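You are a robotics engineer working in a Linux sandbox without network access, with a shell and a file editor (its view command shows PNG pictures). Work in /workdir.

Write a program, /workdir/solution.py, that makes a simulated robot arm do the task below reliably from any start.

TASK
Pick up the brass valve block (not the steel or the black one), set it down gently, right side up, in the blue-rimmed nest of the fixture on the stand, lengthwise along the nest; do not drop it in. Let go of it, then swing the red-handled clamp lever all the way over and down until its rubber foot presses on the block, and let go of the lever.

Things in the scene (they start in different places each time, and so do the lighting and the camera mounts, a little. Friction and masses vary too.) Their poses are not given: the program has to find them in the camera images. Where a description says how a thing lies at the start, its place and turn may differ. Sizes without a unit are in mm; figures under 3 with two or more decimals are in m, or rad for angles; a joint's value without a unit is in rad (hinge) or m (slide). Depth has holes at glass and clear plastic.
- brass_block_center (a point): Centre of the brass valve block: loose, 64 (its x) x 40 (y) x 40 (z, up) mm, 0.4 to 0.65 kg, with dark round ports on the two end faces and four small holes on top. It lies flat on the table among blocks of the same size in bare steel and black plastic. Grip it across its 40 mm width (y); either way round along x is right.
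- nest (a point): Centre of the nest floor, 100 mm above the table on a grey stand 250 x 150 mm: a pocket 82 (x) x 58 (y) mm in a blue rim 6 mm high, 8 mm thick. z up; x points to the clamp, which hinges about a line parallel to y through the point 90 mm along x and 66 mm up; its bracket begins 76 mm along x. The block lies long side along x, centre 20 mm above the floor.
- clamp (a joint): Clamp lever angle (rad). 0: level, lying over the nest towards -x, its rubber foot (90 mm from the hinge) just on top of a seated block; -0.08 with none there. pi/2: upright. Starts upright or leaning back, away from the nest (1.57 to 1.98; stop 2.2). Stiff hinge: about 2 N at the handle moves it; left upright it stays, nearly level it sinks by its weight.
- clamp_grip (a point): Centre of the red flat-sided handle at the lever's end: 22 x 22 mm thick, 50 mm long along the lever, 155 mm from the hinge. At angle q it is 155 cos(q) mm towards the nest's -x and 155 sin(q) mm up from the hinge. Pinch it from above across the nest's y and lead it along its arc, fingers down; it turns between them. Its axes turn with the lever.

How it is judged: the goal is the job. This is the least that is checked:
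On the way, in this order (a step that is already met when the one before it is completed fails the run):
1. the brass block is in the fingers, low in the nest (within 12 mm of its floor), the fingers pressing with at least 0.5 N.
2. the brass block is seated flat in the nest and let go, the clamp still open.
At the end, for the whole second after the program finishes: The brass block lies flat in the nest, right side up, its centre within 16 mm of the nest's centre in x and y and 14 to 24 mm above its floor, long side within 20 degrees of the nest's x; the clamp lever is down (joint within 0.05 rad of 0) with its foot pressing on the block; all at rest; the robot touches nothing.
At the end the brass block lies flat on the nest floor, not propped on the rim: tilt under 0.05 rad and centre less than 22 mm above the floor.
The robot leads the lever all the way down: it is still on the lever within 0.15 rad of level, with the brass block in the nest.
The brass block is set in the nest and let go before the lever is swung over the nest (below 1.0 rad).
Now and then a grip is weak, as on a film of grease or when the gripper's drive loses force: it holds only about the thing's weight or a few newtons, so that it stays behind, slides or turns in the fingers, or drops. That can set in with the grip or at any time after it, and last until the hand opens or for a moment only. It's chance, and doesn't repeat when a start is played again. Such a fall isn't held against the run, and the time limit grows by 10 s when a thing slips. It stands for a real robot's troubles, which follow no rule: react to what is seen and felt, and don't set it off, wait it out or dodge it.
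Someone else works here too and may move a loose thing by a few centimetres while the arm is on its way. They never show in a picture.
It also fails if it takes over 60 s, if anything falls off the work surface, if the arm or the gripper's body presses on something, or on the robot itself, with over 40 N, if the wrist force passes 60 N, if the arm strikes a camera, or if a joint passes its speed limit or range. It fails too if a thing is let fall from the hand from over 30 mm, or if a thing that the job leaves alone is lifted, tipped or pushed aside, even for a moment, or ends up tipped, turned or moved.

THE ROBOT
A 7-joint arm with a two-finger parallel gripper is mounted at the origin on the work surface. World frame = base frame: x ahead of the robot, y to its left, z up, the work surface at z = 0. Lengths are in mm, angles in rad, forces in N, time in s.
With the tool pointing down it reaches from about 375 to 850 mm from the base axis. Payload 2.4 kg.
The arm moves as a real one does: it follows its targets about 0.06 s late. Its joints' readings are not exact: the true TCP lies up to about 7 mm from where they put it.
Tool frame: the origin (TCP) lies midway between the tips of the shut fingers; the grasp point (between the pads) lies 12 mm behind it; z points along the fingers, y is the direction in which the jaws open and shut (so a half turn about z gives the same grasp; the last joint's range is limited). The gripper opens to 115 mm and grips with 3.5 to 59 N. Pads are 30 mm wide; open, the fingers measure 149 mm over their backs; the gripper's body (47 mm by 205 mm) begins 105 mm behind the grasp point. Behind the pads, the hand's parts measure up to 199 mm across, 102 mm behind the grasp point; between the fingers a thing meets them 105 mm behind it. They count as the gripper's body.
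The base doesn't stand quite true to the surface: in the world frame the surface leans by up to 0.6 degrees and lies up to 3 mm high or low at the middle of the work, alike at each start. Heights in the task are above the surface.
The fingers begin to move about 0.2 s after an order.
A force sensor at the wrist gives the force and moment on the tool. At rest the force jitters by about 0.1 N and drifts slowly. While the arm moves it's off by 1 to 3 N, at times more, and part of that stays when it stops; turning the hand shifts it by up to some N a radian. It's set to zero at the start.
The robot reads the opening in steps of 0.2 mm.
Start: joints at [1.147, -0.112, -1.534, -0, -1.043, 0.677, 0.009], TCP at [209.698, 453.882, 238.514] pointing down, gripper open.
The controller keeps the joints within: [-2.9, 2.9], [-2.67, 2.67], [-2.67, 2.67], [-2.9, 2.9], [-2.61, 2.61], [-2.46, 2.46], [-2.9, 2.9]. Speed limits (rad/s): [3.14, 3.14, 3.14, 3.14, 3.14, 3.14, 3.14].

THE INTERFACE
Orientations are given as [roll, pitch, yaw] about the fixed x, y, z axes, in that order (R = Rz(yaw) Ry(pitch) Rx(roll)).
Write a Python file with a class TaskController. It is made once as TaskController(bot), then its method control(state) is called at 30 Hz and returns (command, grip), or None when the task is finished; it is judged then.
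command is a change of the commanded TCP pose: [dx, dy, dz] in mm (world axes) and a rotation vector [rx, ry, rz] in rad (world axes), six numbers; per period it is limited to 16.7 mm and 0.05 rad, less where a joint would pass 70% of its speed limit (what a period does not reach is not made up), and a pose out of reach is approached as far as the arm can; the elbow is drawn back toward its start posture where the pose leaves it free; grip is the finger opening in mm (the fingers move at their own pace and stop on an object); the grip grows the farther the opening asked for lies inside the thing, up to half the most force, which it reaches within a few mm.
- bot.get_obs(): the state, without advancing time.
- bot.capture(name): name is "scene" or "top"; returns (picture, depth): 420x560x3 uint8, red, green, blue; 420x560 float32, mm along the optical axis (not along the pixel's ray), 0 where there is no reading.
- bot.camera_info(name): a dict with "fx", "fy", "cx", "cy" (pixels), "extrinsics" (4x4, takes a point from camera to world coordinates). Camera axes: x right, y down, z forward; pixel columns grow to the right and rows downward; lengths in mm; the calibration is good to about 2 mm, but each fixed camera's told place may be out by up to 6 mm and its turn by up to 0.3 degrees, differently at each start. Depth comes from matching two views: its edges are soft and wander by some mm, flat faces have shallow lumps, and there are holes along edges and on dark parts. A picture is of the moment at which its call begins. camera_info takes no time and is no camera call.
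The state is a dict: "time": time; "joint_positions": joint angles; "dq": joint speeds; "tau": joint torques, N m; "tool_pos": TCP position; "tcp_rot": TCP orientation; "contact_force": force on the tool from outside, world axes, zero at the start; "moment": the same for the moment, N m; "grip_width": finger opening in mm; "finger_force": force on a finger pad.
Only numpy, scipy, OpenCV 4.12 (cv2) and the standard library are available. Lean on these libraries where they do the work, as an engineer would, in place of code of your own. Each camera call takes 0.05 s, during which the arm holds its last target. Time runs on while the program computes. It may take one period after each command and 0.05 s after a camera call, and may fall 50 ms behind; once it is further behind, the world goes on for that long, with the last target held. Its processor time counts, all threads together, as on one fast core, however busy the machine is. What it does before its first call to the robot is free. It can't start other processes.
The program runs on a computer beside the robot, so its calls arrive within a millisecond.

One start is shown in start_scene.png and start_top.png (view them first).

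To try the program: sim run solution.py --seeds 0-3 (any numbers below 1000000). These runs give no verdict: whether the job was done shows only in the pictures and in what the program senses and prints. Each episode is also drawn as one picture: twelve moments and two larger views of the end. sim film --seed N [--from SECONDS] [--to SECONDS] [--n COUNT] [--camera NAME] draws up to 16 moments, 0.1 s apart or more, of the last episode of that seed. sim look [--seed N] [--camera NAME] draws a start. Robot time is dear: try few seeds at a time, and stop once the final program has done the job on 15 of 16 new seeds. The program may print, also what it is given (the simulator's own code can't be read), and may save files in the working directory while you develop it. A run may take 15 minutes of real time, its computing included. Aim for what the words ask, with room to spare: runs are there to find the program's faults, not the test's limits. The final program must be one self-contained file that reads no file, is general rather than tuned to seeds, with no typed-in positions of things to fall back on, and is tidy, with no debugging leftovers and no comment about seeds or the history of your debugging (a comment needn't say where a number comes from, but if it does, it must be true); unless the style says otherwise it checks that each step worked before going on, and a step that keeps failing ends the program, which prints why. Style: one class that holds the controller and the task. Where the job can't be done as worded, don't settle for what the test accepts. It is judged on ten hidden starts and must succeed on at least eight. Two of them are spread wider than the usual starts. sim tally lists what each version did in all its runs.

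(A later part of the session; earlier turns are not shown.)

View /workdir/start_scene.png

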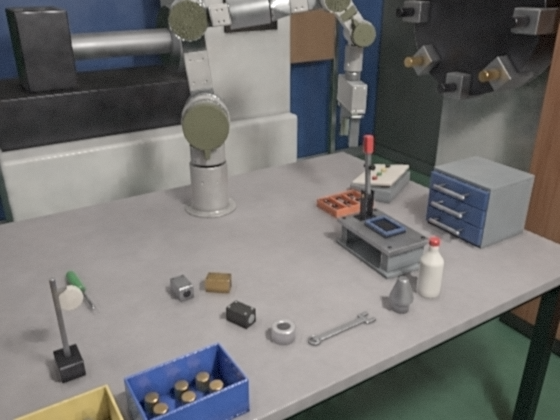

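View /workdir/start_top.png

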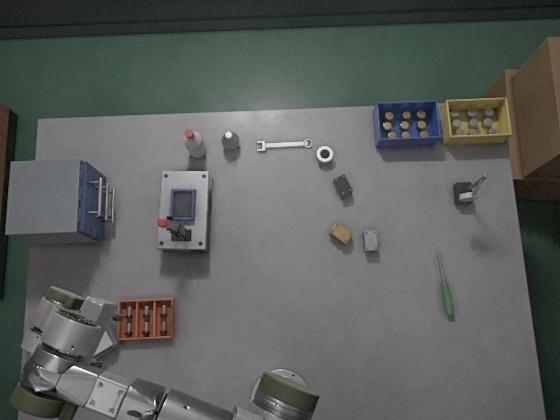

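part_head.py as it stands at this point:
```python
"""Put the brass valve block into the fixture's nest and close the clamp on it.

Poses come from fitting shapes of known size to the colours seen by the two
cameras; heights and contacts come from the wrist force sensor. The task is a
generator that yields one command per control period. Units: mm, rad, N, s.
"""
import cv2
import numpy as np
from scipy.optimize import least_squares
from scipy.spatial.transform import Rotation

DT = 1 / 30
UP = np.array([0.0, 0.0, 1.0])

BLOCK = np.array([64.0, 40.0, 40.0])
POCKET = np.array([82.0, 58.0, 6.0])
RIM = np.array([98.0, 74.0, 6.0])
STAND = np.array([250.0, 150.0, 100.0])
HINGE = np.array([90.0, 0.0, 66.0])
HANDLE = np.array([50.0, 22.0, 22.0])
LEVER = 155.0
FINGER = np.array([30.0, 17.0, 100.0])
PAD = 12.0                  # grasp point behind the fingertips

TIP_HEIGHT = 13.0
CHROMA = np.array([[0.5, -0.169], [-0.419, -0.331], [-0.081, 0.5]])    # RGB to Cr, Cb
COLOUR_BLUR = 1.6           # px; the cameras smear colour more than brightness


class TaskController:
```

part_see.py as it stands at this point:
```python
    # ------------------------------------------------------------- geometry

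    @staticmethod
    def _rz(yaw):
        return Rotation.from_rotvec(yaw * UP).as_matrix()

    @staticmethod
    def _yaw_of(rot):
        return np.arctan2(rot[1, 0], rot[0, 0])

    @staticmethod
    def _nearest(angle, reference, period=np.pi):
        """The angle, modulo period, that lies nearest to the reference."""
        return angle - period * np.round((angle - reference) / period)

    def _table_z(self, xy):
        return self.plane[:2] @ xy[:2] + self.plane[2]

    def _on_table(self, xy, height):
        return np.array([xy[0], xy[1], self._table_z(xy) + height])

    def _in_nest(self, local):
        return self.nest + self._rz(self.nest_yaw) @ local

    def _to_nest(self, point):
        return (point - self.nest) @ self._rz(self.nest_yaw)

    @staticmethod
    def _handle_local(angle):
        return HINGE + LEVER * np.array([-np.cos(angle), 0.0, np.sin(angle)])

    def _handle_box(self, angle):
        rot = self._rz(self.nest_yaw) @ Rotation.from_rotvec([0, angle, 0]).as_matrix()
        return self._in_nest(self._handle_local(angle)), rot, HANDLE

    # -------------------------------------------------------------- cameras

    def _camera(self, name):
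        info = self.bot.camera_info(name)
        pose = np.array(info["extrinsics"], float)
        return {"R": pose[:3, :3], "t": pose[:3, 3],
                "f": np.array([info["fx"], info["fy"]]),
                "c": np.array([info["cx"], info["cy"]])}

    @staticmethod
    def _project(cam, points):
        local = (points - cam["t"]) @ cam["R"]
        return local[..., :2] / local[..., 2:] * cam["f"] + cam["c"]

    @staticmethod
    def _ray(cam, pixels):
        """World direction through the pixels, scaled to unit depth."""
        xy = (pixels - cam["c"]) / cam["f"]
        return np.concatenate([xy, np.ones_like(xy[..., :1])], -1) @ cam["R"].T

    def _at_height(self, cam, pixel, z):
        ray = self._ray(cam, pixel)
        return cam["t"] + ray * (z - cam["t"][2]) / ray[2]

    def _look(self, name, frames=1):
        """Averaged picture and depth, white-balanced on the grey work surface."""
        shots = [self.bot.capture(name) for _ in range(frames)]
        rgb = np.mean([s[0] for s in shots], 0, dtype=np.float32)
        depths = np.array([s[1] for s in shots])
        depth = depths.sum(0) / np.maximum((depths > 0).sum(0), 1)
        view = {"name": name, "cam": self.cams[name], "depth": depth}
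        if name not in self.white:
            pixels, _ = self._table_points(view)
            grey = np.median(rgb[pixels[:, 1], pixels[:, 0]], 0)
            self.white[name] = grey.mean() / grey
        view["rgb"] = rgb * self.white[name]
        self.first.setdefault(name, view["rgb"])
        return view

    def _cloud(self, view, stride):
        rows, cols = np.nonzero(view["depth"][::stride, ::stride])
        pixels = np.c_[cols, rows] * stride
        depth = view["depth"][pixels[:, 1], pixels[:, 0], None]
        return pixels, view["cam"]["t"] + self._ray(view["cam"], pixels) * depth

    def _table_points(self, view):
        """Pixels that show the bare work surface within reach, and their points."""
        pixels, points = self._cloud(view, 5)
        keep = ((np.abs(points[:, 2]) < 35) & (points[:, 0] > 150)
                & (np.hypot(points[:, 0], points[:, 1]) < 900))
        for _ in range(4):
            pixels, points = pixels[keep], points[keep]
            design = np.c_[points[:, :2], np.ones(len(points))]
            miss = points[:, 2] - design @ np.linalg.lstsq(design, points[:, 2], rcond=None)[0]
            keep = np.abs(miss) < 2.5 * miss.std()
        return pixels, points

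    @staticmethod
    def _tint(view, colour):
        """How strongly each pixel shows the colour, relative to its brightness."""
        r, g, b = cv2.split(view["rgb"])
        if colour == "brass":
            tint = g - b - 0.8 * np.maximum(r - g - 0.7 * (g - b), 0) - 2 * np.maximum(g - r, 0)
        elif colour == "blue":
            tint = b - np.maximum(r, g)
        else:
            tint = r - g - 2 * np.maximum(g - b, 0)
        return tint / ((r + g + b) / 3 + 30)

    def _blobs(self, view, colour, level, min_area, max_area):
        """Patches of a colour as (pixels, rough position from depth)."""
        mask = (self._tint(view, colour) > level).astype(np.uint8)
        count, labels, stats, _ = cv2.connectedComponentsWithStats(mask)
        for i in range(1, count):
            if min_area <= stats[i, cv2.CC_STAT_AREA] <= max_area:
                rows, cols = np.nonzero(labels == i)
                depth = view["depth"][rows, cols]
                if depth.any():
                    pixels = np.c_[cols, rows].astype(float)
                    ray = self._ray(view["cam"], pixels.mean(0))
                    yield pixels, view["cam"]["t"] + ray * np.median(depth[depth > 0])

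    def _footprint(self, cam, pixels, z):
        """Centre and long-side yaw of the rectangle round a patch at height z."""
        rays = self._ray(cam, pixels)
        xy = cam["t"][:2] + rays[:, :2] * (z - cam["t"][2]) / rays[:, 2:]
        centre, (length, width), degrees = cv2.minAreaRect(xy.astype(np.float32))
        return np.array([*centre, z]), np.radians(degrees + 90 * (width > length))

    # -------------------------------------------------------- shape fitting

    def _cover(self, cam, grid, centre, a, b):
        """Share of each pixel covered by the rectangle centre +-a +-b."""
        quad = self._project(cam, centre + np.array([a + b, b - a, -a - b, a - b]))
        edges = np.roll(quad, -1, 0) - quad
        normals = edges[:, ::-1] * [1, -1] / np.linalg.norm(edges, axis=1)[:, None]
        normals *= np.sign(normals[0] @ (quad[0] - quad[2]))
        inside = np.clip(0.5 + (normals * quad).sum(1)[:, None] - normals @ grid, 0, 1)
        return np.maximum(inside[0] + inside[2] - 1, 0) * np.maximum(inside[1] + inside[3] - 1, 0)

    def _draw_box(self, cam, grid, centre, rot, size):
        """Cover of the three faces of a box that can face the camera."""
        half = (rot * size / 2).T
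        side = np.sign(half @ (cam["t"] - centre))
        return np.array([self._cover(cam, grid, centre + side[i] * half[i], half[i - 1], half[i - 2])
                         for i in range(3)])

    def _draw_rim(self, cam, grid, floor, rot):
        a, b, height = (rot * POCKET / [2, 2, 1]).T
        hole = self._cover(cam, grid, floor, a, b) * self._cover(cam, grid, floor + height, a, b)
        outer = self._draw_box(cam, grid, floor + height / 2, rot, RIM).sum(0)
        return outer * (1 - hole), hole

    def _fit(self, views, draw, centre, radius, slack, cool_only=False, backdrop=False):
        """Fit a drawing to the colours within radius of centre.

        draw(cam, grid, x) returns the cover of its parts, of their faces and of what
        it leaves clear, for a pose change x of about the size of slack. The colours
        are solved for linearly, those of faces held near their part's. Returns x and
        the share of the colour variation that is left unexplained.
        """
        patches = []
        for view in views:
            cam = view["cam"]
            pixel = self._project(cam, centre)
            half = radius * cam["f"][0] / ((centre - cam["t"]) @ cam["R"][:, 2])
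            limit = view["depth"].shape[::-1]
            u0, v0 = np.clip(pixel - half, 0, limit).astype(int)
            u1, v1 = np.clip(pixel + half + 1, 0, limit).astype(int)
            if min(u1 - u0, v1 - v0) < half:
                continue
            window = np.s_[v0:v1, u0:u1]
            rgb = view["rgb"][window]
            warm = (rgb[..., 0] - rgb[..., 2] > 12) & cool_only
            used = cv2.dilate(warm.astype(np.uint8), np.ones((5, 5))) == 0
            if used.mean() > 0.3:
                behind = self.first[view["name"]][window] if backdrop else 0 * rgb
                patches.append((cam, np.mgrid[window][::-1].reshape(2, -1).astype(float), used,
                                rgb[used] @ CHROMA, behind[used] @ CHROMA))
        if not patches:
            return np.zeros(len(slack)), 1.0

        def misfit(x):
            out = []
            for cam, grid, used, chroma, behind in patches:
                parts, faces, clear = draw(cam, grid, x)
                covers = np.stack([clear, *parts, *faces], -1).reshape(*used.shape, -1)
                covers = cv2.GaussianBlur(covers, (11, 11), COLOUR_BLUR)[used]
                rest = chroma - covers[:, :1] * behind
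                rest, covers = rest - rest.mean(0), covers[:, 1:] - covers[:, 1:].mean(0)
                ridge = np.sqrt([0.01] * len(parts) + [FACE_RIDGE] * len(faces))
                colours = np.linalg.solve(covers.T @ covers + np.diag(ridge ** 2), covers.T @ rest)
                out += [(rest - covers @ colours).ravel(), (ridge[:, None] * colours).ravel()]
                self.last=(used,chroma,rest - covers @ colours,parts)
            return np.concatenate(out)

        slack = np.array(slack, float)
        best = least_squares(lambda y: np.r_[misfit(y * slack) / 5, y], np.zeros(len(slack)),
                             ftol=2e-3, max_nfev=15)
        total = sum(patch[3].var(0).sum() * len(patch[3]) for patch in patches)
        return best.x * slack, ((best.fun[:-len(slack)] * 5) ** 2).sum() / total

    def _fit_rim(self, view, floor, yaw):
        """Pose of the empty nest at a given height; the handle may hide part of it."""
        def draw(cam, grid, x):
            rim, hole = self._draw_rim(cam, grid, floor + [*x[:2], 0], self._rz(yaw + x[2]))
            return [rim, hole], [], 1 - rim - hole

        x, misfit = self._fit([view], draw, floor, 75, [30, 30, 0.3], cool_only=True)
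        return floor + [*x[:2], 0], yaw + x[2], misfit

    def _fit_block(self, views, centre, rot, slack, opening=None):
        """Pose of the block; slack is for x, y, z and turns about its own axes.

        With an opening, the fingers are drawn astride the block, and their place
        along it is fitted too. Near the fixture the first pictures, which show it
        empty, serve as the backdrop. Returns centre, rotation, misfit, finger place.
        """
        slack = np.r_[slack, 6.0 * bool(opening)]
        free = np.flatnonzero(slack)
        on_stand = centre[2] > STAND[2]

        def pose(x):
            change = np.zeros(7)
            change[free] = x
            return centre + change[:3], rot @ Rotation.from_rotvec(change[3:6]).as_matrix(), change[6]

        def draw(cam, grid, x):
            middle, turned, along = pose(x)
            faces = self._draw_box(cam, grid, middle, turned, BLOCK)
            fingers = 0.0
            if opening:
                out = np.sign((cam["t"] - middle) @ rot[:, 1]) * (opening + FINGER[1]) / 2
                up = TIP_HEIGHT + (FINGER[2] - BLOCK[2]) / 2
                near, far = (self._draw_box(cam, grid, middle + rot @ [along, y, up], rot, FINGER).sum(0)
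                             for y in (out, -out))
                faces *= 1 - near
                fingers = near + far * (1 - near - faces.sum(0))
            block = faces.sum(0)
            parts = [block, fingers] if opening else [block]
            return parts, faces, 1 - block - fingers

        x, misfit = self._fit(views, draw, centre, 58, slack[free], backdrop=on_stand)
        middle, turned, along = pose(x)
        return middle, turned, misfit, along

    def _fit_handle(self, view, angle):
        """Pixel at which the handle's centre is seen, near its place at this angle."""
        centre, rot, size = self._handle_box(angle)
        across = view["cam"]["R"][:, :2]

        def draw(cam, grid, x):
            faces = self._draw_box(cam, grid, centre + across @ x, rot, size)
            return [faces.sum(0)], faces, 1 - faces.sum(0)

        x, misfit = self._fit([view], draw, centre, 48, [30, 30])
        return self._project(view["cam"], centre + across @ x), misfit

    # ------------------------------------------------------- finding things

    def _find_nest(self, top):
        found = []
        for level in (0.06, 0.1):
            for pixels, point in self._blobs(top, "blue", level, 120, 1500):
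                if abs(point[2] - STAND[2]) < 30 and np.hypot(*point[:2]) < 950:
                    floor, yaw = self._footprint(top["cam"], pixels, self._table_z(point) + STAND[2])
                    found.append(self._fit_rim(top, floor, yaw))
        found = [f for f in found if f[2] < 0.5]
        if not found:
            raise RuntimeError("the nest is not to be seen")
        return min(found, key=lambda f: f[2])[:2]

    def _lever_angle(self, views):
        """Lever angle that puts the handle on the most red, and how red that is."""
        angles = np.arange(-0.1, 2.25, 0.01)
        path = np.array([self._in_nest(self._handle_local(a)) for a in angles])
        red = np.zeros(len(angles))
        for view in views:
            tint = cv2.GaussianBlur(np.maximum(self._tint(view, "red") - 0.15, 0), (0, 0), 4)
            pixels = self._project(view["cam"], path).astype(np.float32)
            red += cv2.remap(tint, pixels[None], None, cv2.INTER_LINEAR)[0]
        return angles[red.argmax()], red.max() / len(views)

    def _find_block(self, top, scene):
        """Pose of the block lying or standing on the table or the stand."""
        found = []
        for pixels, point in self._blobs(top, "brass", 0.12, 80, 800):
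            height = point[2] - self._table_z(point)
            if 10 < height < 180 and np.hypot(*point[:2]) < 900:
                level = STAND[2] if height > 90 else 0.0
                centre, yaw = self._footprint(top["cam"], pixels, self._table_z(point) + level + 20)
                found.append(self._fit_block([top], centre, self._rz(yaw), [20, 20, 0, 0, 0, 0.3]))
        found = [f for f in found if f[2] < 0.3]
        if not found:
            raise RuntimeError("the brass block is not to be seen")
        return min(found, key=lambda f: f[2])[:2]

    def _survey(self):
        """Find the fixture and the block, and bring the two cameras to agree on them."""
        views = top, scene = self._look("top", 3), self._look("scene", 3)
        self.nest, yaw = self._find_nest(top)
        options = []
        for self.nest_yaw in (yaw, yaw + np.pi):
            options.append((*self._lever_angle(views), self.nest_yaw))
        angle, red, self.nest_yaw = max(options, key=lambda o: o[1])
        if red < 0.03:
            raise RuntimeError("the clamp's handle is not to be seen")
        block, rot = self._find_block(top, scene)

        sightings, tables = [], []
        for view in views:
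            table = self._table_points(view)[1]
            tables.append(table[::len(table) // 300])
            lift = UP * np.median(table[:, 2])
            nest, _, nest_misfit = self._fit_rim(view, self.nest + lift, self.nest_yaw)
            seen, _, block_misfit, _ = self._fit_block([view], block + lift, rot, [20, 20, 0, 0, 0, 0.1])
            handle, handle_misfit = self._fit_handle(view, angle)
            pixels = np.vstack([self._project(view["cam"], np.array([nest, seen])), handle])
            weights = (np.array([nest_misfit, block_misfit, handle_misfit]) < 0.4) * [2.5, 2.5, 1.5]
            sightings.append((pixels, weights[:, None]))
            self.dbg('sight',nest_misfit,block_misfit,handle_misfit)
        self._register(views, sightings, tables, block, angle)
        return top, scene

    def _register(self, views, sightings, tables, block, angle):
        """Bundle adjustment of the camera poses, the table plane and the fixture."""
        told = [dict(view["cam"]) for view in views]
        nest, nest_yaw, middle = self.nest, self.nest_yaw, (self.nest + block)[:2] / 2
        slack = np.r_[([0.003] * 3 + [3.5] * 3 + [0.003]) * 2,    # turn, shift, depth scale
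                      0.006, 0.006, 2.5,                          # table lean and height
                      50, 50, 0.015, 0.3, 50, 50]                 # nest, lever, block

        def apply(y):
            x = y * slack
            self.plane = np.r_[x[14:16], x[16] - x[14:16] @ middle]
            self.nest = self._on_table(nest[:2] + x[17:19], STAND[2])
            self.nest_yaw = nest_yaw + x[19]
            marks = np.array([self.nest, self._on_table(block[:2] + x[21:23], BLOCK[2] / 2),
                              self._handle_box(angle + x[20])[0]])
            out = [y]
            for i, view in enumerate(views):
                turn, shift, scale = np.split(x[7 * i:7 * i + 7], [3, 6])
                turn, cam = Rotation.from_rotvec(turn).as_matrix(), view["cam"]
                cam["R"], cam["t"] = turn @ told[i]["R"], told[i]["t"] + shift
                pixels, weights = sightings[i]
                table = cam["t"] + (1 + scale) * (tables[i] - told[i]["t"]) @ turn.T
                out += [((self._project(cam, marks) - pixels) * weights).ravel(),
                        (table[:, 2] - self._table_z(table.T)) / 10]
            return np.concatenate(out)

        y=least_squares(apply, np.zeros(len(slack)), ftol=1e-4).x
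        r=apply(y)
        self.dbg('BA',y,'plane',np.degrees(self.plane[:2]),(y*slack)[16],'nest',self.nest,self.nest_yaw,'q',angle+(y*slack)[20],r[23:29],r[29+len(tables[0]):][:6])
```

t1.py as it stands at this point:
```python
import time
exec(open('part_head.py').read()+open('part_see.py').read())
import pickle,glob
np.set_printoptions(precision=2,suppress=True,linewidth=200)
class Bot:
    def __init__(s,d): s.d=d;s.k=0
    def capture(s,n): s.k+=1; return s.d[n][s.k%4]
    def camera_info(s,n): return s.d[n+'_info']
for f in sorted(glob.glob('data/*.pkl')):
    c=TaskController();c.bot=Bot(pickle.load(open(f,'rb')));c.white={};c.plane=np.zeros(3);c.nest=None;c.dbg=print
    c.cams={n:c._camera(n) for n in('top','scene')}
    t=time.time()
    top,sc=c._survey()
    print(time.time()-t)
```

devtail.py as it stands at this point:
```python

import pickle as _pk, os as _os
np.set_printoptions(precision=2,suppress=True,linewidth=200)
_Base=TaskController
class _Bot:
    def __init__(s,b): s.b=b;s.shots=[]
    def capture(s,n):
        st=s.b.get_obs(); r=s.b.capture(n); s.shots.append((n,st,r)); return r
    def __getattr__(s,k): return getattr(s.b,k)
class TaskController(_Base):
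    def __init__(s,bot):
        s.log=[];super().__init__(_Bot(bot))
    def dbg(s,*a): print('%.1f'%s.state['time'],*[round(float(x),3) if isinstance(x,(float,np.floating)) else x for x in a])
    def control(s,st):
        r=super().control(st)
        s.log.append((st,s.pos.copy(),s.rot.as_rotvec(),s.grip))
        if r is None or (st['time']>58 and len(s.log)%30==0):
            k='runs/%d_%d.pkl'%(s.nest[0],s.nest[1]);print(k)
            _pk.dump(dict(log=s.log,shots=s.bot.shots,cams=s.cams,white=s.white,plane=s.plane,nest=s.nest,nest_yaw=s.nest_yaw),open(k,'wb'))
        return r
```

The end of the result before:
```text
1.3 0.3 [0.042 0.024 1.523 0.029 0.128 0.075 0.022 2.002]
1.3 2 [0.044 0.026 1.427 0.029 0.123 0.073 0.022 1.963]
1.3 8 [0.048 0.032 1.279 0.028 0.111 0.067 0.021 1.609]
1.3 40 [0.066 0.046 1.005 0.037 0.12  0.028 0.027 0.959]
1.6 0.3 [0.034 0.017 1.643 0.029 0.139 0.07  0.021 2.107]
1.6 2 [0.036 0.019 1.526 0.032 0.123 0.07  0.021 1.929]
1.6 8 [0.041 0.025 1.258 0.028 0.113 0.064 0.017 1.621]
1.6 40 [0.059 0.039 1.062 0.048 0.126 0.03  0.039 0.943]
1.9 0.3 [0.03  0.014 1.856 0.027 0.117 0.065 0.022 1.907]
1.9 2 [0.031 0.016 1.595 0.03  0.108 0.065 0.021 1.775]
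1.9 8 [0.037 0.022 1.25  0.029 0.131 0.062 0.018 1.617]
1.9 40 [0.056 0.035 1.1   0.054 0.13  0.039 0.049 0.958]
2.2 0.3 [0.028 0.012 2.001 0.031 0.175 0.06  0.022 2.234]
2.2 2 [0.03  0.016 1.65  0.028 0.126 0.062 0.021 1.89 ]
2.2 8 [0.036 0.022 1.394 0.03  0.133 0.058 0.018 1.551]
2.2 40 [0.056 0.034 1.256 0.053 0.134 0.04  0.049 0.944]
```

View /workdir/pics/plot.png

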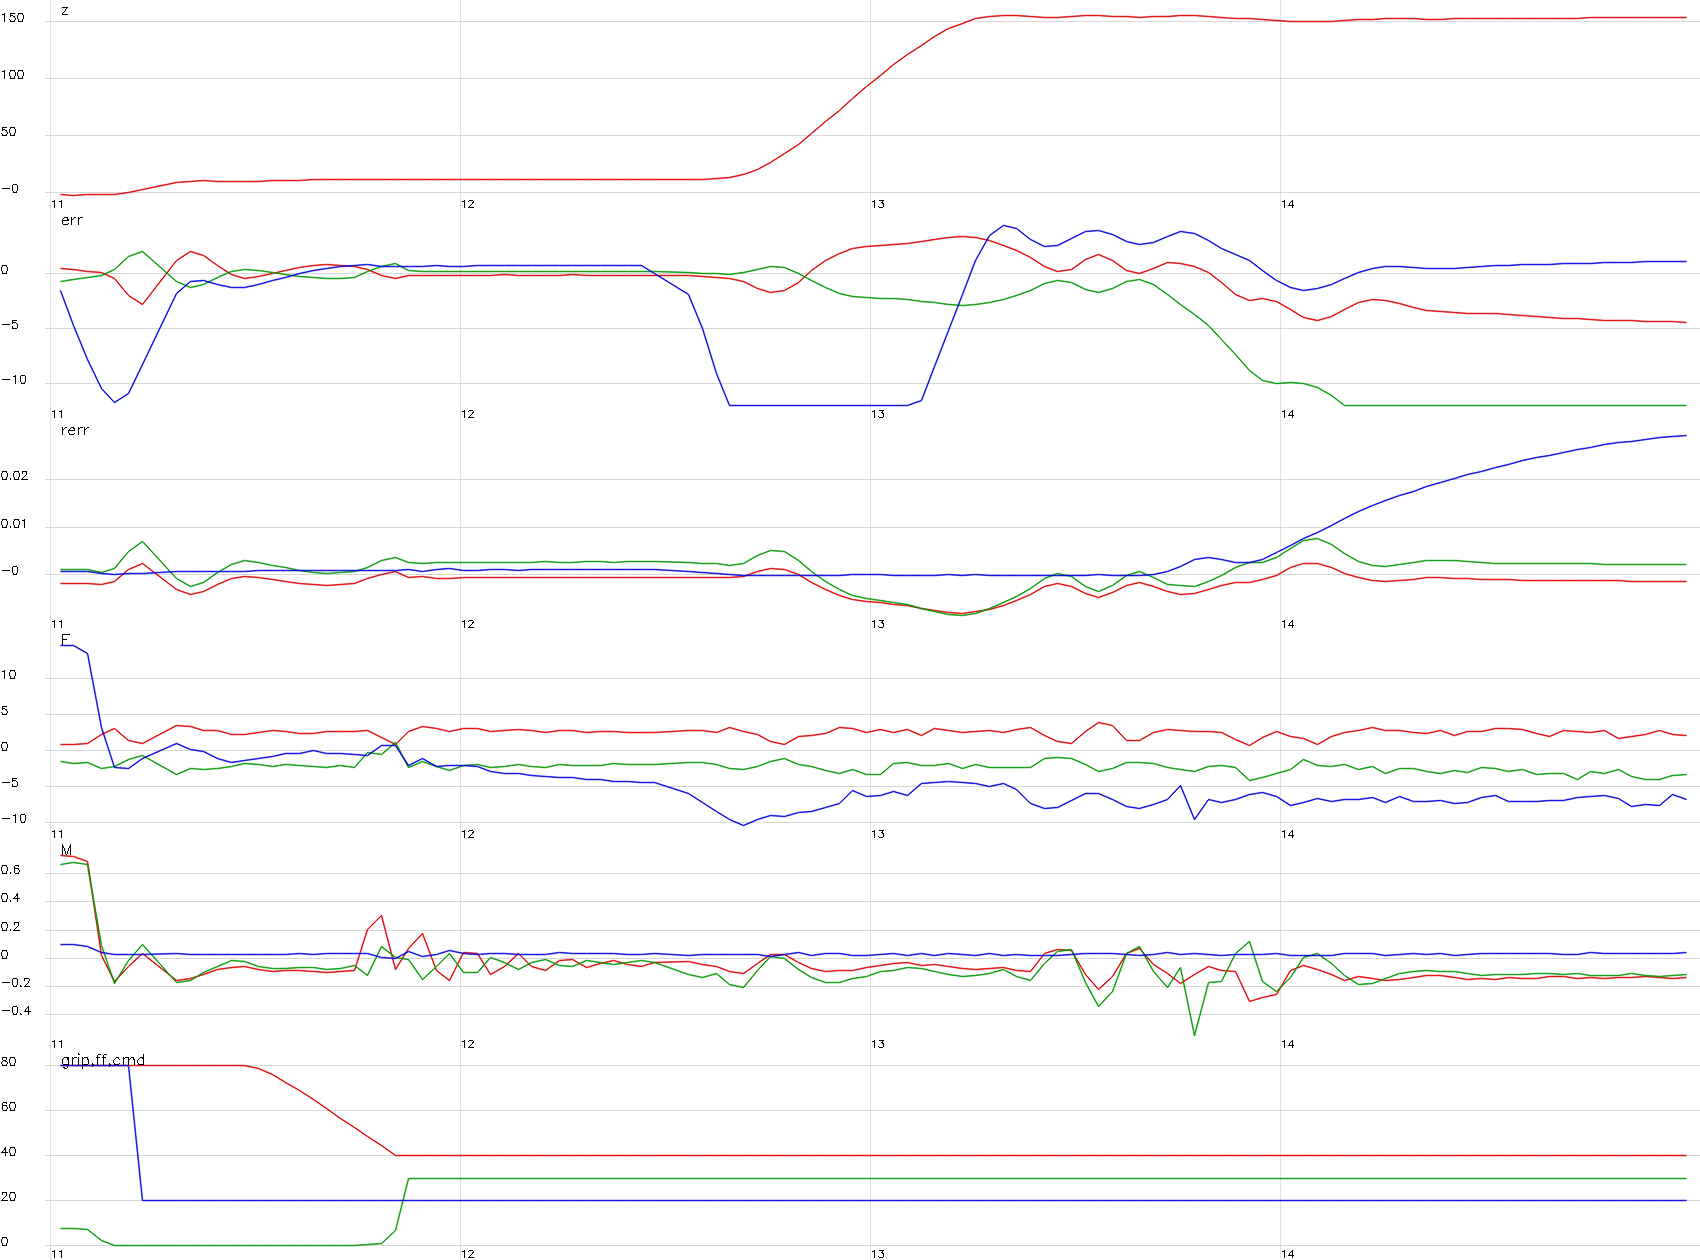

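```bash
cd /workdir; cat > part_head.py <<'E'
"""Put the brass valve block into the fixture's nest and close the clamp on it.

Poses come from fitting shapes of known size to the colours that the two cameras
see; contacts are felt with the wrist sensor. The task is a generator that yields
one command per control period. Units: mm, rad, N, s.
"""
import cv2
import numpy as np
from scipy.optimize import least_squares
from scipy.spatial.transform import Rotation

DT = 1 / 30
UP = np.array([0.0, 0.0, 1.0])

# The things. Fixture measures are in the nest's frame.
BLOCK = np.array([64.0, 40.0, 40.0])
POCKET = np.array([82.0, 58.0, 6.0])
RIM = np.array([98.0, 74.0, 6.0])
STAND_HEIGHT = 100.0
HINGE = np.array([90.0, 0.0, 66.0])
HANDLE = np.array([50.0, 22.0, 22.0])
LEVER = 155.0               # hinge to the centre of the handle

# The hand.
FINGER = np.array([30.0, 17.0, 100.0])
HAND_BODY = np.array([47.0, 205.0])
PAD = 12.0                  # grasp point behind the fingertips

# How the job is done.
TIP_HEIGHT = 12.0           # fingertips above the underside of the held block
CARRY_HEIGHT = 48.0         # underside of the carried block above the nest floor
TRAVEL_Z = 390.0            # fingertips clear the upright lever
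BLOCK_TRIES = 5
LEVER_TRIES = 4

# The pictures.
CHROMA = np.array([[0.5, -0.169], [-0.419, -0.331], [-0.081, 0.5]])    # RGB to Cr, Cb
COLOUR_BLUR = 1.9           # px; the cameras smear colour more than brightness


class TaskController:
E
cat > part_act.py <<'E'
    def __init__(self, bot):
        self.bot = bot
        self.cams = {name: self._camera(name) for name in ("top", "scene")}
        self.white = {}             # per camera: white balance
        self.first = {}             # per camera: first picture, with the nest empty
        self.plane = np.zeros(3)    # work surface: z = a x + b y + c
        self.nest = self.nest_yaw = self.lever = None
        self.state = bot.get_obs()
        self.pos = self.tcp         # commanded fingertip position, yaw and opening
        self.yaw = self.state["tcp_rot"][2]
        self.grip = 80.0
        self.lean = np.zeros(3)     # turn still needed to point the hand straight down
        self.task = self._task()

    def control(self, state):
        self.state = state
        try:
            return next(self.task, None)
        except RuntimeError as why:
            print("Stopped:", why)
            return None

    # ----------------------------------------------------------------- task

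    def _task(self):
        views = self._survey()
        shift = yield from self._seat_block(views)
        yield from self._close_clamp(shift)
        print("Done: the brass block is seated and clamped.")

    def _seat_block(self, views):
        """Pick and place until the block is seen to lie in the nest.

        Returns the offset from the cameras' to the arm's coordinates at the nest.
        """
        block, rot = self._find_block(*views)
        blocked = 0
        for _ in range(BLOCK_TRIES):
            trouble, rise = yield from self._pick(block, rot, views, (0, 5, -5)[blocked % 3])
            blocked += trouble == "a finger landed on something"
            if not trouble:
                trouble, grasp_point = yield from self._place(rise)
            views = yield from self._stand_back()
            block, rot = self._find_block(*views)
            if not trouble:
                if self._wall_gap(block, rot) > 1.5:
                    self.dbg('seated', self._to_nest(block), self._wall_gap(block, rot), 'shift', (grasp_point - block) @ rot)
                    return (grasp_point - block) * [1, 1, 0]
                trouble = "the block is not well inside the rim"
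            print("Trying again:", trouble)
        raise RuntimeError(f"the block could not be seated: {trouble}")

    def _pick(self, block, rot, views, nudge):
        """Grip the block. Returns (trouble or None, fingertip height above the block's centre)."""
        top, scene = views
        seen_before = self._fit_block([scene], block, rot, [15, 15, 0, 0, 0, 0.2])[:2]
        obstacles = self._obstacles(top, block, rot)
        yaw = self._hand_yaw(block, rot)
        self.grip = 76.0
        yield from self._travel(block + UP * 70, yaw)
        yield from self._anchor()

        moved = self._follow_block(*seen_before)
        if moved is None:
            return "the block is no longer where it was", None
        if moved:
            block, rot = moved
            yaw = self._hand_yaw(block, rot)
        if not self._clear_of_lever(block, yaw):
            raise RuntimeError("the block lies too near the clamp for the hand to reach it")
        self.grip, aside = self._finger_room(obstacles, block, yaw)
        self.dbg('pick', block, yaw, bool(moved), self.grip, aside)
        grasp = block + self._rz(yaw) @ [0, aside + nudge, TIP_HEIGHT - BLOCK[2] / 2]
        above = grasp + UP * (BLOCK[2] - TIP_HEIGHT + 10)
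        yield from self._move([(above + UP * 15, yaw), (above, yaw)], 150)
        yield from self._wait(0.15)
        if (yield from self._lower(grasp[2], 40, 5)):
            yield from self._move([(above, yaw)], 100)
            if self.pos[2] - self.contact_z < 30:
                return "a finger landed on something", None
            yield from self._move([(np.r_[grasp[:2], self.contact_z + TIP_HEIGHT], yaw)], 60)

        opening, self.grip = self.grip, BLOCK[1] - 15
        yield from self._until_fingers_rest()
        held, _, misfit, along = self._fit_block([self._look("scene")], block, self._rz(yaw),
                                                 [15, 15, 0, 0, 0, 0], BLOCK[1])
        off_centre = abs((held - block) @ self._rz(yaw)[:, 0]) if misfit < 0.2 else 0.0
        self.dbg('held', (self.tcp - held) @ self._rz(yaw), misfit, along, self.state['grip_width'])
        if abs(self.state["grip_width"] - BLOCK[1]) > 3 or off_centre > 14:
            yield from self._let_go(opening)
            return "the fingers did not close on the middle of the block", None
        return None, self.tcp[2] - block[2]

    def _place(self, rise):
        """Set the held block down in the nest. Returns (trouble or None, where it was let go)."""
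        lost = "the block slipped out of the fingers", None
        yaw = self._nearest(self.nest_yaw, self._easy_yaw(self.nest))
        rot = self._rz(yaw)
        seat = self.nest + UP * BLOCK[2] / 2
        floor_z = seat[2] + rise
        if not (yield from self._move(self._carry_path(floor_z, yaw), 260, self._holds_block)):
            return lost
        yield from self._wait(0.25)

        # One camera cannot tell a block that slid down in the fingers from one that is
        # nearer to it, so a large error along the line of sight is left to the touch.
        centre = np.r_[seat[:2], self.tcp[2] - rise]
        held, _, misfit, along = self._fit_block([self._look("scene", 2)], centre, rot,
                                                 [15, 15, 0, 0, 0, 0], BLOCK[1])
        error = (held - centre) * (misfit < 0.25)
        sight = (seat - self.cams["scene"]["t"]) * [1, 1, 0]
        sight /= np.linalg.norm(sight)
        self.dbg('hover', error @ rot, 'sight', error @ sight, misfit, along)
        if abs(error @ sight) > 10:
            error -= (error @ sight) * sight
        yield from self._move([(self.pos - error, yaw)], 80, self._holds_block)

        for last in (False, False, True):
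            touched = yield from self._lower(floor_z - 12, 28, 3.5, floor_z + 10, self._holds_block)
            if not self._holds_block():
                return lost
            if not touched:
                return "the nest floor was not felt", (yield from self._let_go(BLOCK[1] + 24))
            high = self.contact_z - floor_z
            error = self._seating_error(seat, rot, high > 3)
            if error is None or last:
                break
            clear = self.pos + UP * 10
            yield from self._move([(clear, yaw), (clear - error, yaw)], 60, self._holds_block)
        if high > 3:
            yield from self._press_flat(floor_z)
        if not self._holds_block():
            return lost
        grasp_point = self.tcp
        yield from self._let_go(BLOCK[1] + 24)
        return None, grasp_point

    def _carry_path(self, floor_z, yaw):
        """Way to above the nest; the hand turns beside the stand, away from the lever."""
        x, y, _ = self._to_nest(self.pos)
        height = floor_z - self.nest[2] + CARRY_HEIGHT
        path = [((x, y, height), self.yaw)]
        if self.pos[2] < self.nest[2]:
            side = np.copysign(160, y)
            if abs(y) < abs(side):
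                path.append(((x, side, height), self.yaw))
            path.append(((0, side, height), yaw))
        path.append(((0, 0, height), yaw))
        return [(self._in_nest(point), turn) for point, turn in path]

    def _seating_error(self, seat, rot, maybe_on_rim):
        """Move by which the held block is off the pocket, or None if it is inside."""
        scene = self._look("scene", 2)
        held, _, misfit, _ = self._fit_block([scene], seat, rot, [15, 15, 0, 0, 0, 0], BLOCK[1])
        places = [held]
        if maybe_on_rim:
            pixel = self._project(scene["cam"], held)
            places.append(self._at_height(scene["cam"], pixel, seat[2] + RIM[2]))
        self.dbg('touch', self.contact_z, maybe_on_rim, [self._to_nest(p) for p in places], misfit)
        if misfit > 0.25 or min(self._wall_gap(place, rot) for place in places) > 2.5:
            return None
        return (np.mean(places, 0) - seat) * [1, 1, 0]

    def _press_flat(self, floor_z):
        """Ease the grip and press, so that a block that slid or turned in it settles flat."""
        self.grip = self.state["grip_width"] - 0.4
        yield from self._wait(0.4)
        self.dbg('ease', self.state['finger_force'])
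        yield from self._lower(floor_z, 15, 14)
        self.dbg('eased', self.state['finger_force'], self.tcp[2] - floor_z)

    def _close_clamp(self, shift):
        """Lead the lever down until it is seen to rest on the block."""
        for _ in range(LEVER_TRIES):
            trouble = yield from self._swing_lever(shift)
            yield from self._let_go(60.0)
            views = yield from self._stand_back()
            self.lever, red = self._lever_angle(views)
            self.dbg('lever', self.lever, red, trouble)
            if red < 0.03:
                raise RuntimeError("the clamp's handle is not to be seen")
            if not trouble:
                if abs(self.lever) < 0.05:
                    return
                trouble = "the lever is not level"
            print("Trying again:", trouble)
        raise RuntimeError(f"the clamp could not be closed: {trouble}")

    def _swing_lever(self, shift):
        """Pinch the handle and lead it down onto the block. Returns trouble or None."""
        angle = self.lever
        offset = shift - UP * PAD
        yaw = self._nearest(self.nest_yaw, self._easy_yaw(self.nest))
        grasp = self._handle_box(angle)[0] + offset
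        self.grip = 60.0
        yield from self._travel(grasp + UP * 55, yaw)
        yield from self._anchor()
        yield from self._move([(grasp + UP * 45, yaw)], 100)
        if (yield from self._lower(grasp[2], 45, 6)):
            return "a finger landed on the lever"
        yield from self._wait(0.2)
        bias = self.force

        def lead():
            """One period on the arc, giving way to forces across it."""
            nonlocal offset
            centre, rot, _ = self._handle_box(angle)
            force = (self.force - bias) @ rot
            give = np.clip(force - np.clip(force, -1.5, 1.5), -15, 15) * [1, 1, 0]
            offset = offset + rot @ give * 1.0 * DT
            yield from self._step(centre + offset)
            return force

        def pinched():
            return abs(self.state["grip_width"] - HANDLE[1]) < 4

        self.grip = HANDLE[1] - 10
        for _ in range(round(1.0 / DT)):
            yield from lead()
        if not pinched():
            return "the fingers did not close on the handle"

        # A lever that got away and sank by itself is lifted, to be led down properly.
        while angle < 0.35 and pinched():
            angle += 0.4 * DT
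            yield from lead()

        rate, drag = 0.0, 0.0
        while pinched():
            rate = min(rate + 1.5 * DT, 0.7, 0.1 + 2 * max(angle - 0.1, 0))
            angle -= rate * DT
            force = yield from lead()
            if np.linalg.norm(force) > 30:
                return "the lever is jammed"
            if angle > 0.15:
                drag += 0.2 * (force[2] - drag)
            elif force[2] > max(drag, 0) + 4 or angle < -0.15:
                self.dbg('down', angle, force, drag, (offset - shift) @ self._rz(self.nest_yaw))
                return None
        return "the handle slipped out of the fingers"

    def _stand_back(self):
        """Take the empty hand out of the cameras' way and look with both."""
        azimuth = np.arctan2(self.nest[1], self.nest[0]) + 0.42
        radius = np.clip(np.hypot(*self.pos[:2]), 450, 560)
        spot = np.array([radius * np.cos(azimuth), radius * np.sin(azimuth), TRAVEL_Z])
        yield from self._travel(spot, self._nearest(self.nest_yaw, self._easy_yaw(self.nest)))
        yield from self._wait(0.1)
        return self._look("top", 3), self._look("scene", 2)

    # ------------------------------------------------------- grasp planning

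    @staticmethod
    def _easy_yaw(point):
        """Hand yaw that leaves the last joint in the middle of its range."""
        return np.arctan2(point[1], point[0]) - np.pi

    def _hand_yaw(self, block, rot):
        between = (self._easy_yaw(block) + self._easy_yaw(self.nest)) / 2
        return self._nearest(self._yaw_of(rot), between)

    def _obstacles(self, top, block, rot):
        """Points near the block, other than itself, that reach up to the fingertips."""
        points = self._cloud(top, 1)[1]
        points = points[np.linalg.norm((points - block)[:, :2], axis=1) < 160]
        local = (points - block) @ rot
        outside = (np.abs(local[:, :2]) > BLOCK[:2] / 2 + 12).any(1)
        return points[outside & (local[:, 2] > -2) & (local[:, 2] < 100)]

    def _finger_room(self, obstacles, block, yaw):
        """Opening and sideways shift that share out the room on each side of the block."""
        local = (obstacles - block) @ self._rz(yaw)
        across = local[np.abs(local[:, 0]) < FINGER[0] / 2 + 10, 1]
        gaps = []
        for side in (across[across > 0], -across[across < 0]):
            reach = np.sort(side)[4] - 3 if len(side) > 4 else np.inf
            gaps.append(np.clip((reach - BLOCK[1] / 2 - FINGER[1]) / 2, 5, 18))
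        return BLOCK[1] + sum(gaps), (gaps[0] - gaps[1]) / 2

    def _clear_of_lever(self, point, yaw):
        lever = np.linspace(self._in_nest(HINGE), self._handle_box(self.lever)[0], 8)
        local = (lever - point) @ self._rz(yaw)
        return (np.abs(local[:, :2]) > HAND_BODY / 2 + 22).any(1).all()

    def _wall_gap(self, block, rot):
        """Least distance from the block's corners to the pocket's walls; negative outside."""
        if abs(block[2] - self.nest[2] - BLOCK[2] / 2) > 10:
            return -np.inf
        reach = np.abs(self._rz(-self.nest_yaw) @ rot) @ BLOCK / 2 + np.abs(self._to_nest(block))
        return (POCKET / 2 - reach)[:2].min()

    # --------------------------------------------------------------- motion

    @property
    def tcp(self):
        return np.array(self.state["tool_pos"], float)

    @property
    def force(self):
        return np.array(self.state["contact_force"], float)

    def _holds_block(self):
        return self.state["grip_width"] > BLOCK[1] - 5 and self.state["finger_force"] + 1 > 0

    def _step(self, pos, yaw=None):
        yaw = self.yaw if yaw is None else yaw
        command = np.r_[pos - self.pos, UP * (yaw - self.yaw) + 0.2 * self.lean]
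        self.pos, self.yaw, self.lean = pos, yaw, 0.8 * self.lean
        yield command, self.grip

    def _wait(self, seconds):
        for _ in range(round(seconds / DT)):
            yield from self._step(self.pos)

    def _anchor(self):
        """At rest, take the measured pose for the commanded one, so errors don't add up."""
        yield from self._wait(0.1)
        places, turns = [], []
        for _ in range(7):
            yield from self._wait(DT)
            places.append(self.tcp)
            turns.append(self.state["tcp_rot"])
        down = Rotation.from_euler("xyz", [np.pi, 0, self.yaw])
        self.dbg('anchor', np.mean(places, 0) - self.pos)
        self.pos = np.mean(places, 0)
        self.lean = (down * Rotation.from_euler("xyz", turns).mean().inv()).as_rotvec()

    def _move(self, path, speed, check=None):
        """Pass through (position, yaw) points; brake and return False if check fails.

        The corners are rounded over half a second, which keeps the arm from ringing.
        """
        poses = np.array([np.r_[self.pos, self.yaw]] + [np.r_[pos, yaw] for pos, yaw in path])
        legs = np.diff(poses, axis=0)
        times = np.maximum(np.linalg.norm(legs[:, :3], axis=1) / speed, np.abs(legs[:, 3]) / 1.2)
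        times = np.r_[0, np.cumsum(times + 1e-6)]
        window = np.bartlett(17)[1:-1]
        lags = np.arange(len(window)) * DT
        now, end = 0.0, times[-1]
        while now < end + lags[-1]:
            now += DT
            if check and not check():
                end = min(end, now)
            when = np.minimum(now - lags, end)
            pose = np.array([np.interp(when, times, axis) for axis in poses.T]) @ window / window.sum()
            yield from self._step(pose[:3], pose[3])
        return not check or check()

    def _travel(self, goal, yaw):
        """Take the empty hand up, round the base above everything, and down to goal."""
        ends = np.array([self.pos, goal])
        share = np.linspace(0, 1, 6)
        radii = np.interp(share, [0, 1], np.minimum(np.hypot(ends[:, 0], ends[:, 1]), 730))
        azimuths = np.interp(share, [0, 1], np.arctan2(ends[:, 1], ends[:, 0]))
        yaws = np.interp(share, [0, 1], [self.yaw, yaw])
        arc = np.c_[radii * np.cos(azimuths), radii * np.sin(azimuths), np.full(len(share), TRAVEL_Z)]
        yield from self._move([*zip(arc, yaws), (goal, yaw)], 400)

    def _lower(self, z, speed, limit, slow_z=-np.inf, check=None):
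        """Go down to z; stop and return True if the upward force grows by limit."""
        base, rate = self.force[2], 0.0
        while self.pos[2] > z + 0.01 and (not check or check()):
            if self.force[2] - base > limit:
                self.contact_z = self.tcp[2]
                yield from self._step(self.pos + UP * rate * 0.06)
                yield from self._wait(0.2)
                return True
            wanted = speed if self.pos[2] > slow_z else 10.0
            rate += np.clip(wanted - rate, -160 * DT, 160 * DT)
            yield from self._step(self.pos - UP * min(rate * DT, self.pos[2] - z))
        return False

    def _until_fingers_rest(self):
        yield from self._wait(0.4)
        for _ in range(20):
            width = self.state["grip_width"]
            yield from self._wait(0.1)
            if abs(self.state["grip_width"] - width) < 0.3:
                return

    def _let_go(self, opening):
        self.grip = opening
        yield from self._until_fingers_rest()
        if self.state["grip_width"] < opening - 8:
            raise RuntimeError("the fingers do not open")

E
python3 - <<'E'
s=open('part_see.py').read()
s=s.replace('STAND[2]','STAND_HEIGHT').replace('FACE_RIDGE','8.0')
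a=s.index('    def _find_block('); b=s.index('    def _survey(')
s=s[:a]+'''    def _find_block(self, top, scene):
        """Pose of the block, which must lie right side up on the table or the stand."""
        found = []
        for pixels, point in self._blobs(top, "brass", 0.12, 60, 800):
            height = point[2] - self._table_z(point)
            if 10 < height < 190 and np.hypot(*point[:2]) < 900:
                z = self._table_z(point) + STAND_HEIGHT * (height > 90) + BLOCK[2] / 2
                centre, yaw = self._footprint(top["cam"], pixels, z)
                found.append(self._fit_block([top], centre, self._rz(yaw), [20, 20, 0, 0, 0, 0.3]))
        self.dbg('find', [(f[0], round(f[2], 3), self._holes(top, *f[:2])) for f in found])
        found = [f for f in found if f[2] < 0.2]
        if not found:
            raise RuntimeError("the brass block is not to be seen lying flat")
        block, rot = min(found, key=lambda f: f[2])[:2]
        return block, rot

    def _holes(self, top, block, rot):
        """How dark the darkest spot is in each corner of the block's upper face."""
        grey = top["rgb"].mean(2)
        spots = cv2.morphologyEx(grey, cv2.MORPH_BLACKHAT, np.ones((3, 3))) / (grey + 10)
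        corner = np.mgrid[20:28, 9:16, 20:21].reshape(3, -1).T
        points = block + (corner * np.array([[1, 1, 1], [1, -1, 1], [-1, 1, 1], [-1, -1, 1]])[:, None]) @ rot.T
        cols, rows = np.rint(self._project(top["cam"], points)).astype(int).T
        return spots[rows, cols].max(0)

    def _follow_block(self, block, rot):
        """Look with the scene camera for the block it last saw at this pose.

        Returns () if it is still there, its new pose if it moved, None if it is lost.
        """
        scene = self._look("scene", 2)
        slack = [15, 15, 0, 0, 0, 0.2]
        now, turned, misfit, _ = self._fit_block([scene], block, rot, slack)
        self.dbg('follow', now - block, self._yaw_of(rot.T @ turned), misfit)
        if np.linalg.norm(now - block) < 5 and abs(self._yaw_of(rot.T @ turned)) < 0.12 and misfit < 0.6:
            return ()
        found = []
        for pixels, _ in self._blobs(scene, "brass", 0.1, 100, 1500):
            centre = self._at_height(scene["cam"], pixels.mean(0), block[2])
            if np.linalg.norm(centre - block) < 120:
                found += [self._fit_block([scene], centre, rot @ self._rz(turn), slack)
                          for turn in (0, 0.8, -0.8, 1.6)]
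        self.dbg('moved', [(f[0]-block, round(self._yaw_of(rot.T @ f[1]),2), round(f[2], 3)) for f in found])
        found = [f for f in found if f[2] < 0.1]
        return min(found, key=lambda f: f[2])[:2] if found else None

'''+s[b:]
s=s.replace("        y=least_squares(apply, np.zeros(len(slack)), ftol=1e-4).x\n        r=apply(y)\n","        y = least_squares(apply, np.zeros(len(slack)), ftol=1e-4).x\n        r=apply(y)\n")
s=s.replace("            marks = np.array([self.nest,","            self.lever = angle + x[20]\n            marks = np.array([self.nest,").replace("self._handle_box(angle + x[20])","self._handle_box(self.lever)")
s=s.replace("'BA',y,'plane'","'BA',abs(y).max(),'plane'").replace(",r[23:29],r[29+len(tables[0]):][:6])",",abs(np.r_[r[23:29],r[29+len(tables[0]):][:6]]).max())")
s=s.replace("                self.last=(used,chroma,rest - covers @ colours,parts)\n","")
s=s.replace("< 0.4) * [2.5","< [0.4, 0.15, 0.4]) * [2.5")
open('part_see.py','w').write(s)
s=open('devtail.py').read()
s=s.replace("s.rot.as_rotvec()","Rotation.from_euler('xyz',[np.pi,0,s.yaw]).as_rotvec()")
open('devtail.py','w').write(s)
E
cat > mk.sh <<'E'
cat part_head.py part_act.py part_see.py devtail.py > dev.py
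E
sh mk.sh; sim run dev.py --seeds 0-3
```

```text
seed 0: ran (31.47 s, 0.16 s of it while the program computed)
  peaks (forces smoothed over 0.04 s; joint_speed as a share of its limit): {'wrist_N': 12.63, 'joint_speed': 0.3}
  printed:
    0.0 find [(array([ 468.42, -321.38,   20.  ]), np.float64(0.013), array([0.77, 0.4 , 0.7 , 0.44], dtype=float32))]
    0.0 sight 0.025 0.013 0.055
    0.0 sight 0.185 0.028 0.023
    0.0 BA 1.356 plane [-0.19  0.26] 2.401 nest [618.36 265.54 103.5 ] 2.801 q 1.976 0.769
    0.0 find [(array([ 472.27, -319.65,   21.3 ]), np.float64(0.013), array([0.77, 0.4 , 0.7 , 0.44], dtype=float32))]
    4.7 anchor [4.17 5.41 9.66]
    4.7 follow [-0.35  0.    0.  ] -0.002 0.027
    4.7 pick [ 472.27 -319.65   21.3 ] -2.863 False 76.0 0.0
    7.6 held [  3.47  -2.94 -10.12] 0.055 -0.281 39.835
    11.2 hover [ 4.14 -5.39  0.  ] sight 6.046 0.061 6.398
    14.5 touch 113.035 False [array([-5.63,  0.03, 20.  ])] 0.083
    17.3 find [(array([620.96, 264.29, 123.49]), np.float64(0.029), array([0.42, 0.38, 0.42, 0.48], dtype=float32))]
    17.3 seated [-2.87  0.31 19.99] 5.439 shift [ -0.64   5.56 -10.45]
    18.8 anchor [-1.85  0.12 -1.8 ]
    27.0 down -0.089 [ 1.59 -0.92  8.75] 2.539 [ -5.04  -0.17 -12.49]
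    29.9 lever 0.01 0.147 None
    Done: the brass block is seated and clamped.
    runs/618_265.pkl
seed 1: ran (28.07 s, 0.15 s of it while the program computed)
  peaks (forces smoothed over 0.04 s; joint_speed as a share of its limit): {'wrist_N': 9.16, 'joint_speed': 0.28}
  printed:
    0.0 find [(array([463.35,  -6.17,  20.  ]), np.float64(0.013), array([0.33, 0.28, 0.25, 0.83], dtype=float32))]
    0.0 sight 0.041 0.013 0.221
    0.0 sight 0.228 0.033 0.067
    0.0 BA 1.056 plane [-0.09  0.36] -0.261 nest [517.77 208.7  100.36] 3.459 q 1.684 0.746
    0.0 find [(array([466.77, -11.47,  19.04]), np.float64(0.013), array([0.33, 0.28, 0.25, 0.83], dtype=float32))]
    3.8 anchor [ 3.81  5.88 10.06]
    3.8 follow [-2.87  1.65  0.  ] 0.012 0.05
    3.8 pick [466.77 -11.47  19.04] -2.833 False 76.0 0.0
    6.7 held [ -1.41   4.18 -10.22] 0.078 -2.046 39.835
    9.1 hover [ 1.7  -0.56  0.  ] sight 1.373 0.049 -2.79
    12.3 touch 109.283 False [array([ 0.56, -5.57, 20.  ])] 0.055
    14.9 find [(array([516.2 , 212.12, 120.37]), np.float64(0.018), array([0.25, 0.26, 0.35, 0.32], dtype=float32))]
    14.9 seated [ 0.43 -3.74 20.01] 4.902 shift [  1.49  -4.72 -11.06]
    16.6 anchor [-0.86  0.14 -1.15]
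    23.9 down -0.031 [-2.48  0.62  6.53] 2.487 [  0.94   0.15 -13.47]
    26.5 lever -0.01 0.173 None
    Done: the brass block is seated and clamped.
    runs/517_208.pkl
seed 2: ran (30.72 s, 0.23 s of it while the program computed)
  peaks (forces smoothed over 0.04 s; joint_speed as a share of its limit): {'wrist_N': 11.78, 'joint_speed': 0.28}; upsets: ['brass_block was moved 19 mm at 4.0 s']
  printed:
    0.0 find [(array([ 484.31, -312.22,   20.  ]), np.float64(0.012), array([0.41, 0.86, 0.57, 0.47], dtype=float32))]
    0.0 sight 0.02 0.013 0.078
    0.0 sight 0.042 0.032 0.027
    0.0 BA 1.057 plane [-0.03  0.36] 2.092 nest [516.18 251.17 103.87] 2.857 q 1.755 0.597
    0.0 find [(array([ 484.52, -312.49,   20.31]), np.float64(0.012), array([0.41, 0.86, 0.57, 0.47], dtype=float32))]
    4.7 anchor [4.22 5.35 9.68]
    4.7 follow [16.15 -8.71  0.  ] 0.001 0.037
    4.7 moved [(array([16.2 , -8.73, -0.  ]), np.float64(0.0), np.float64(0.037)), (array([18.22, -4.73, -0.  ]), np.float64(0.55), np.float64(0.146)), (array([16.23, -8.78, -0.  ]), np.float64(-0.0), np.float64(0.037)), (array([17.45,  0.49, -0.  ]), np.float64(1.16), np.float64(0.154))]
    4.7 pick [ 502.28 -321.45   20.31] -3.865 True 76.0 0.0
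    7.6 held [  0.1    4.18 -10.02] 0.049 2.668 39.835
    11.2 hover [ 4.28 -5.98  0.  ] sight 6.424 0.042 -0.231
    14.6 touch 112.674 False [array([ 1.05,  1.44, 20.  ])] 0.125
    17.2 find [(array([518.14, 250.76, 123.84]), np.float64(0.019), array([0.39, 0.48, 0.39, 0.48], dtype=float32))]
    17.2 seated [-2.   -0.16 19.98] 6.943 shift [ -1.43   6.35 -11.15]
    18.8 anchor [-1.8   0.58 -0.35]
    26.4 down -0.067 [ 0.35 -0.3   6.74] 1.872 [ -3.46  -1.08 -12.42]
    29.2 lever 0.02 0.15 None
    Done: the brass block is seated and clamped.
    runs/516_251.pkl
seed 3: ran (29.32 s, 0.24 s of it while the program computed)
  peaks (forces smoothed over 0.04 s; joint_speed as a share of its limit): {'wrist_N': 10.06, 'joint_speed': 0.48}; upsets: ['brass_block was moved 25 mm at 3.7 s']
  printed:
    0.0 find [(array([ 657.54, -269.48,   20.  ]), np.float64(0.016), array([0.43, 0.45, 0.18, 0.32], dtype=float32))]
    0.0 sight 0.012 0.016 0.247
    0.0 sight 0.026 0.028 0.045
    0.0 BA 0.648 plane [-0.22  0.08] 0.312 nest [532.13  87.77 100.81] 3.193 q 1.763 0.873
    0.0 find [(array([ 659.72, -266.84,   19.81]), np.float64(0.016), array([0.43, 0.45, 0.18, 0.32], dtype=float32))]
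    4.8 anchor [4.03 5.91 8.03]
    4.8 follow [-10.28  19.22   0.  ] 0.2 0.063
    4.8 moved [(array([-11.38,  19.73,   0.  ]), np.float64(0.18), np.float64(0.066)), (array([-9.92, 18.38,  0.  ]), np.float64(0.39), np.float64(0.071)), (array([-11.44,  19.71,   0.  ]), np.float64(0.16), np.float64(0.066)), (array([-9.23, 18.28,  0.  ]), np.float64(0.42), np.float64(0.071))]
    4.8 pick [ 648.51 -246.45   19.81] -2.1 True 76.0 0.0
    7.7 held [ 3.89 -6.81 -8.5 ] 0.04 3.793 40.92
    10.5 hover [-3.84  2.45  0.  ] sight -4.528 0.051 3.33
    13.8 touch 113.349 False [array([ 5.43, -3.06, 20.  ])] 0.103
    16.4 find [(array([535.73,  89.86, 120.81]), np.float64(0.026), array([0.46, 0.93, 0.63, 0.41], dtype=float32)), (array([189.37, 665.16,  22.97]), np.float64(0.703), array([0.01, 0.01, 0.02, 0.04], dtype=float32))]
    16.4 seated [-3.71 -1.9  19.99] 5.095 shift [-8.16  0.07 -7.46]
    18.1 anchor [-0.76 -0.46  1.49]
    25.2 down -0.003 [ 0.53 -1.74  5.98] 1.75 [ -1.74  -1.61 -11.48]
    27.8 lever 0.02 0.198 None
    Done: the brass block is seated and clamped.
    runs/532_87.pkl
seed 0 drawn, picture: /workdir/pics/film_14_0.png
seed 1 drawn, picture: /workdir/pics/film_14_1.png
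seed 2 drawn, picture: /workdir/pics/film_14_2.png
seed 3 drawn, picture: /workdir/pics/film_14_3.png
4 run
```

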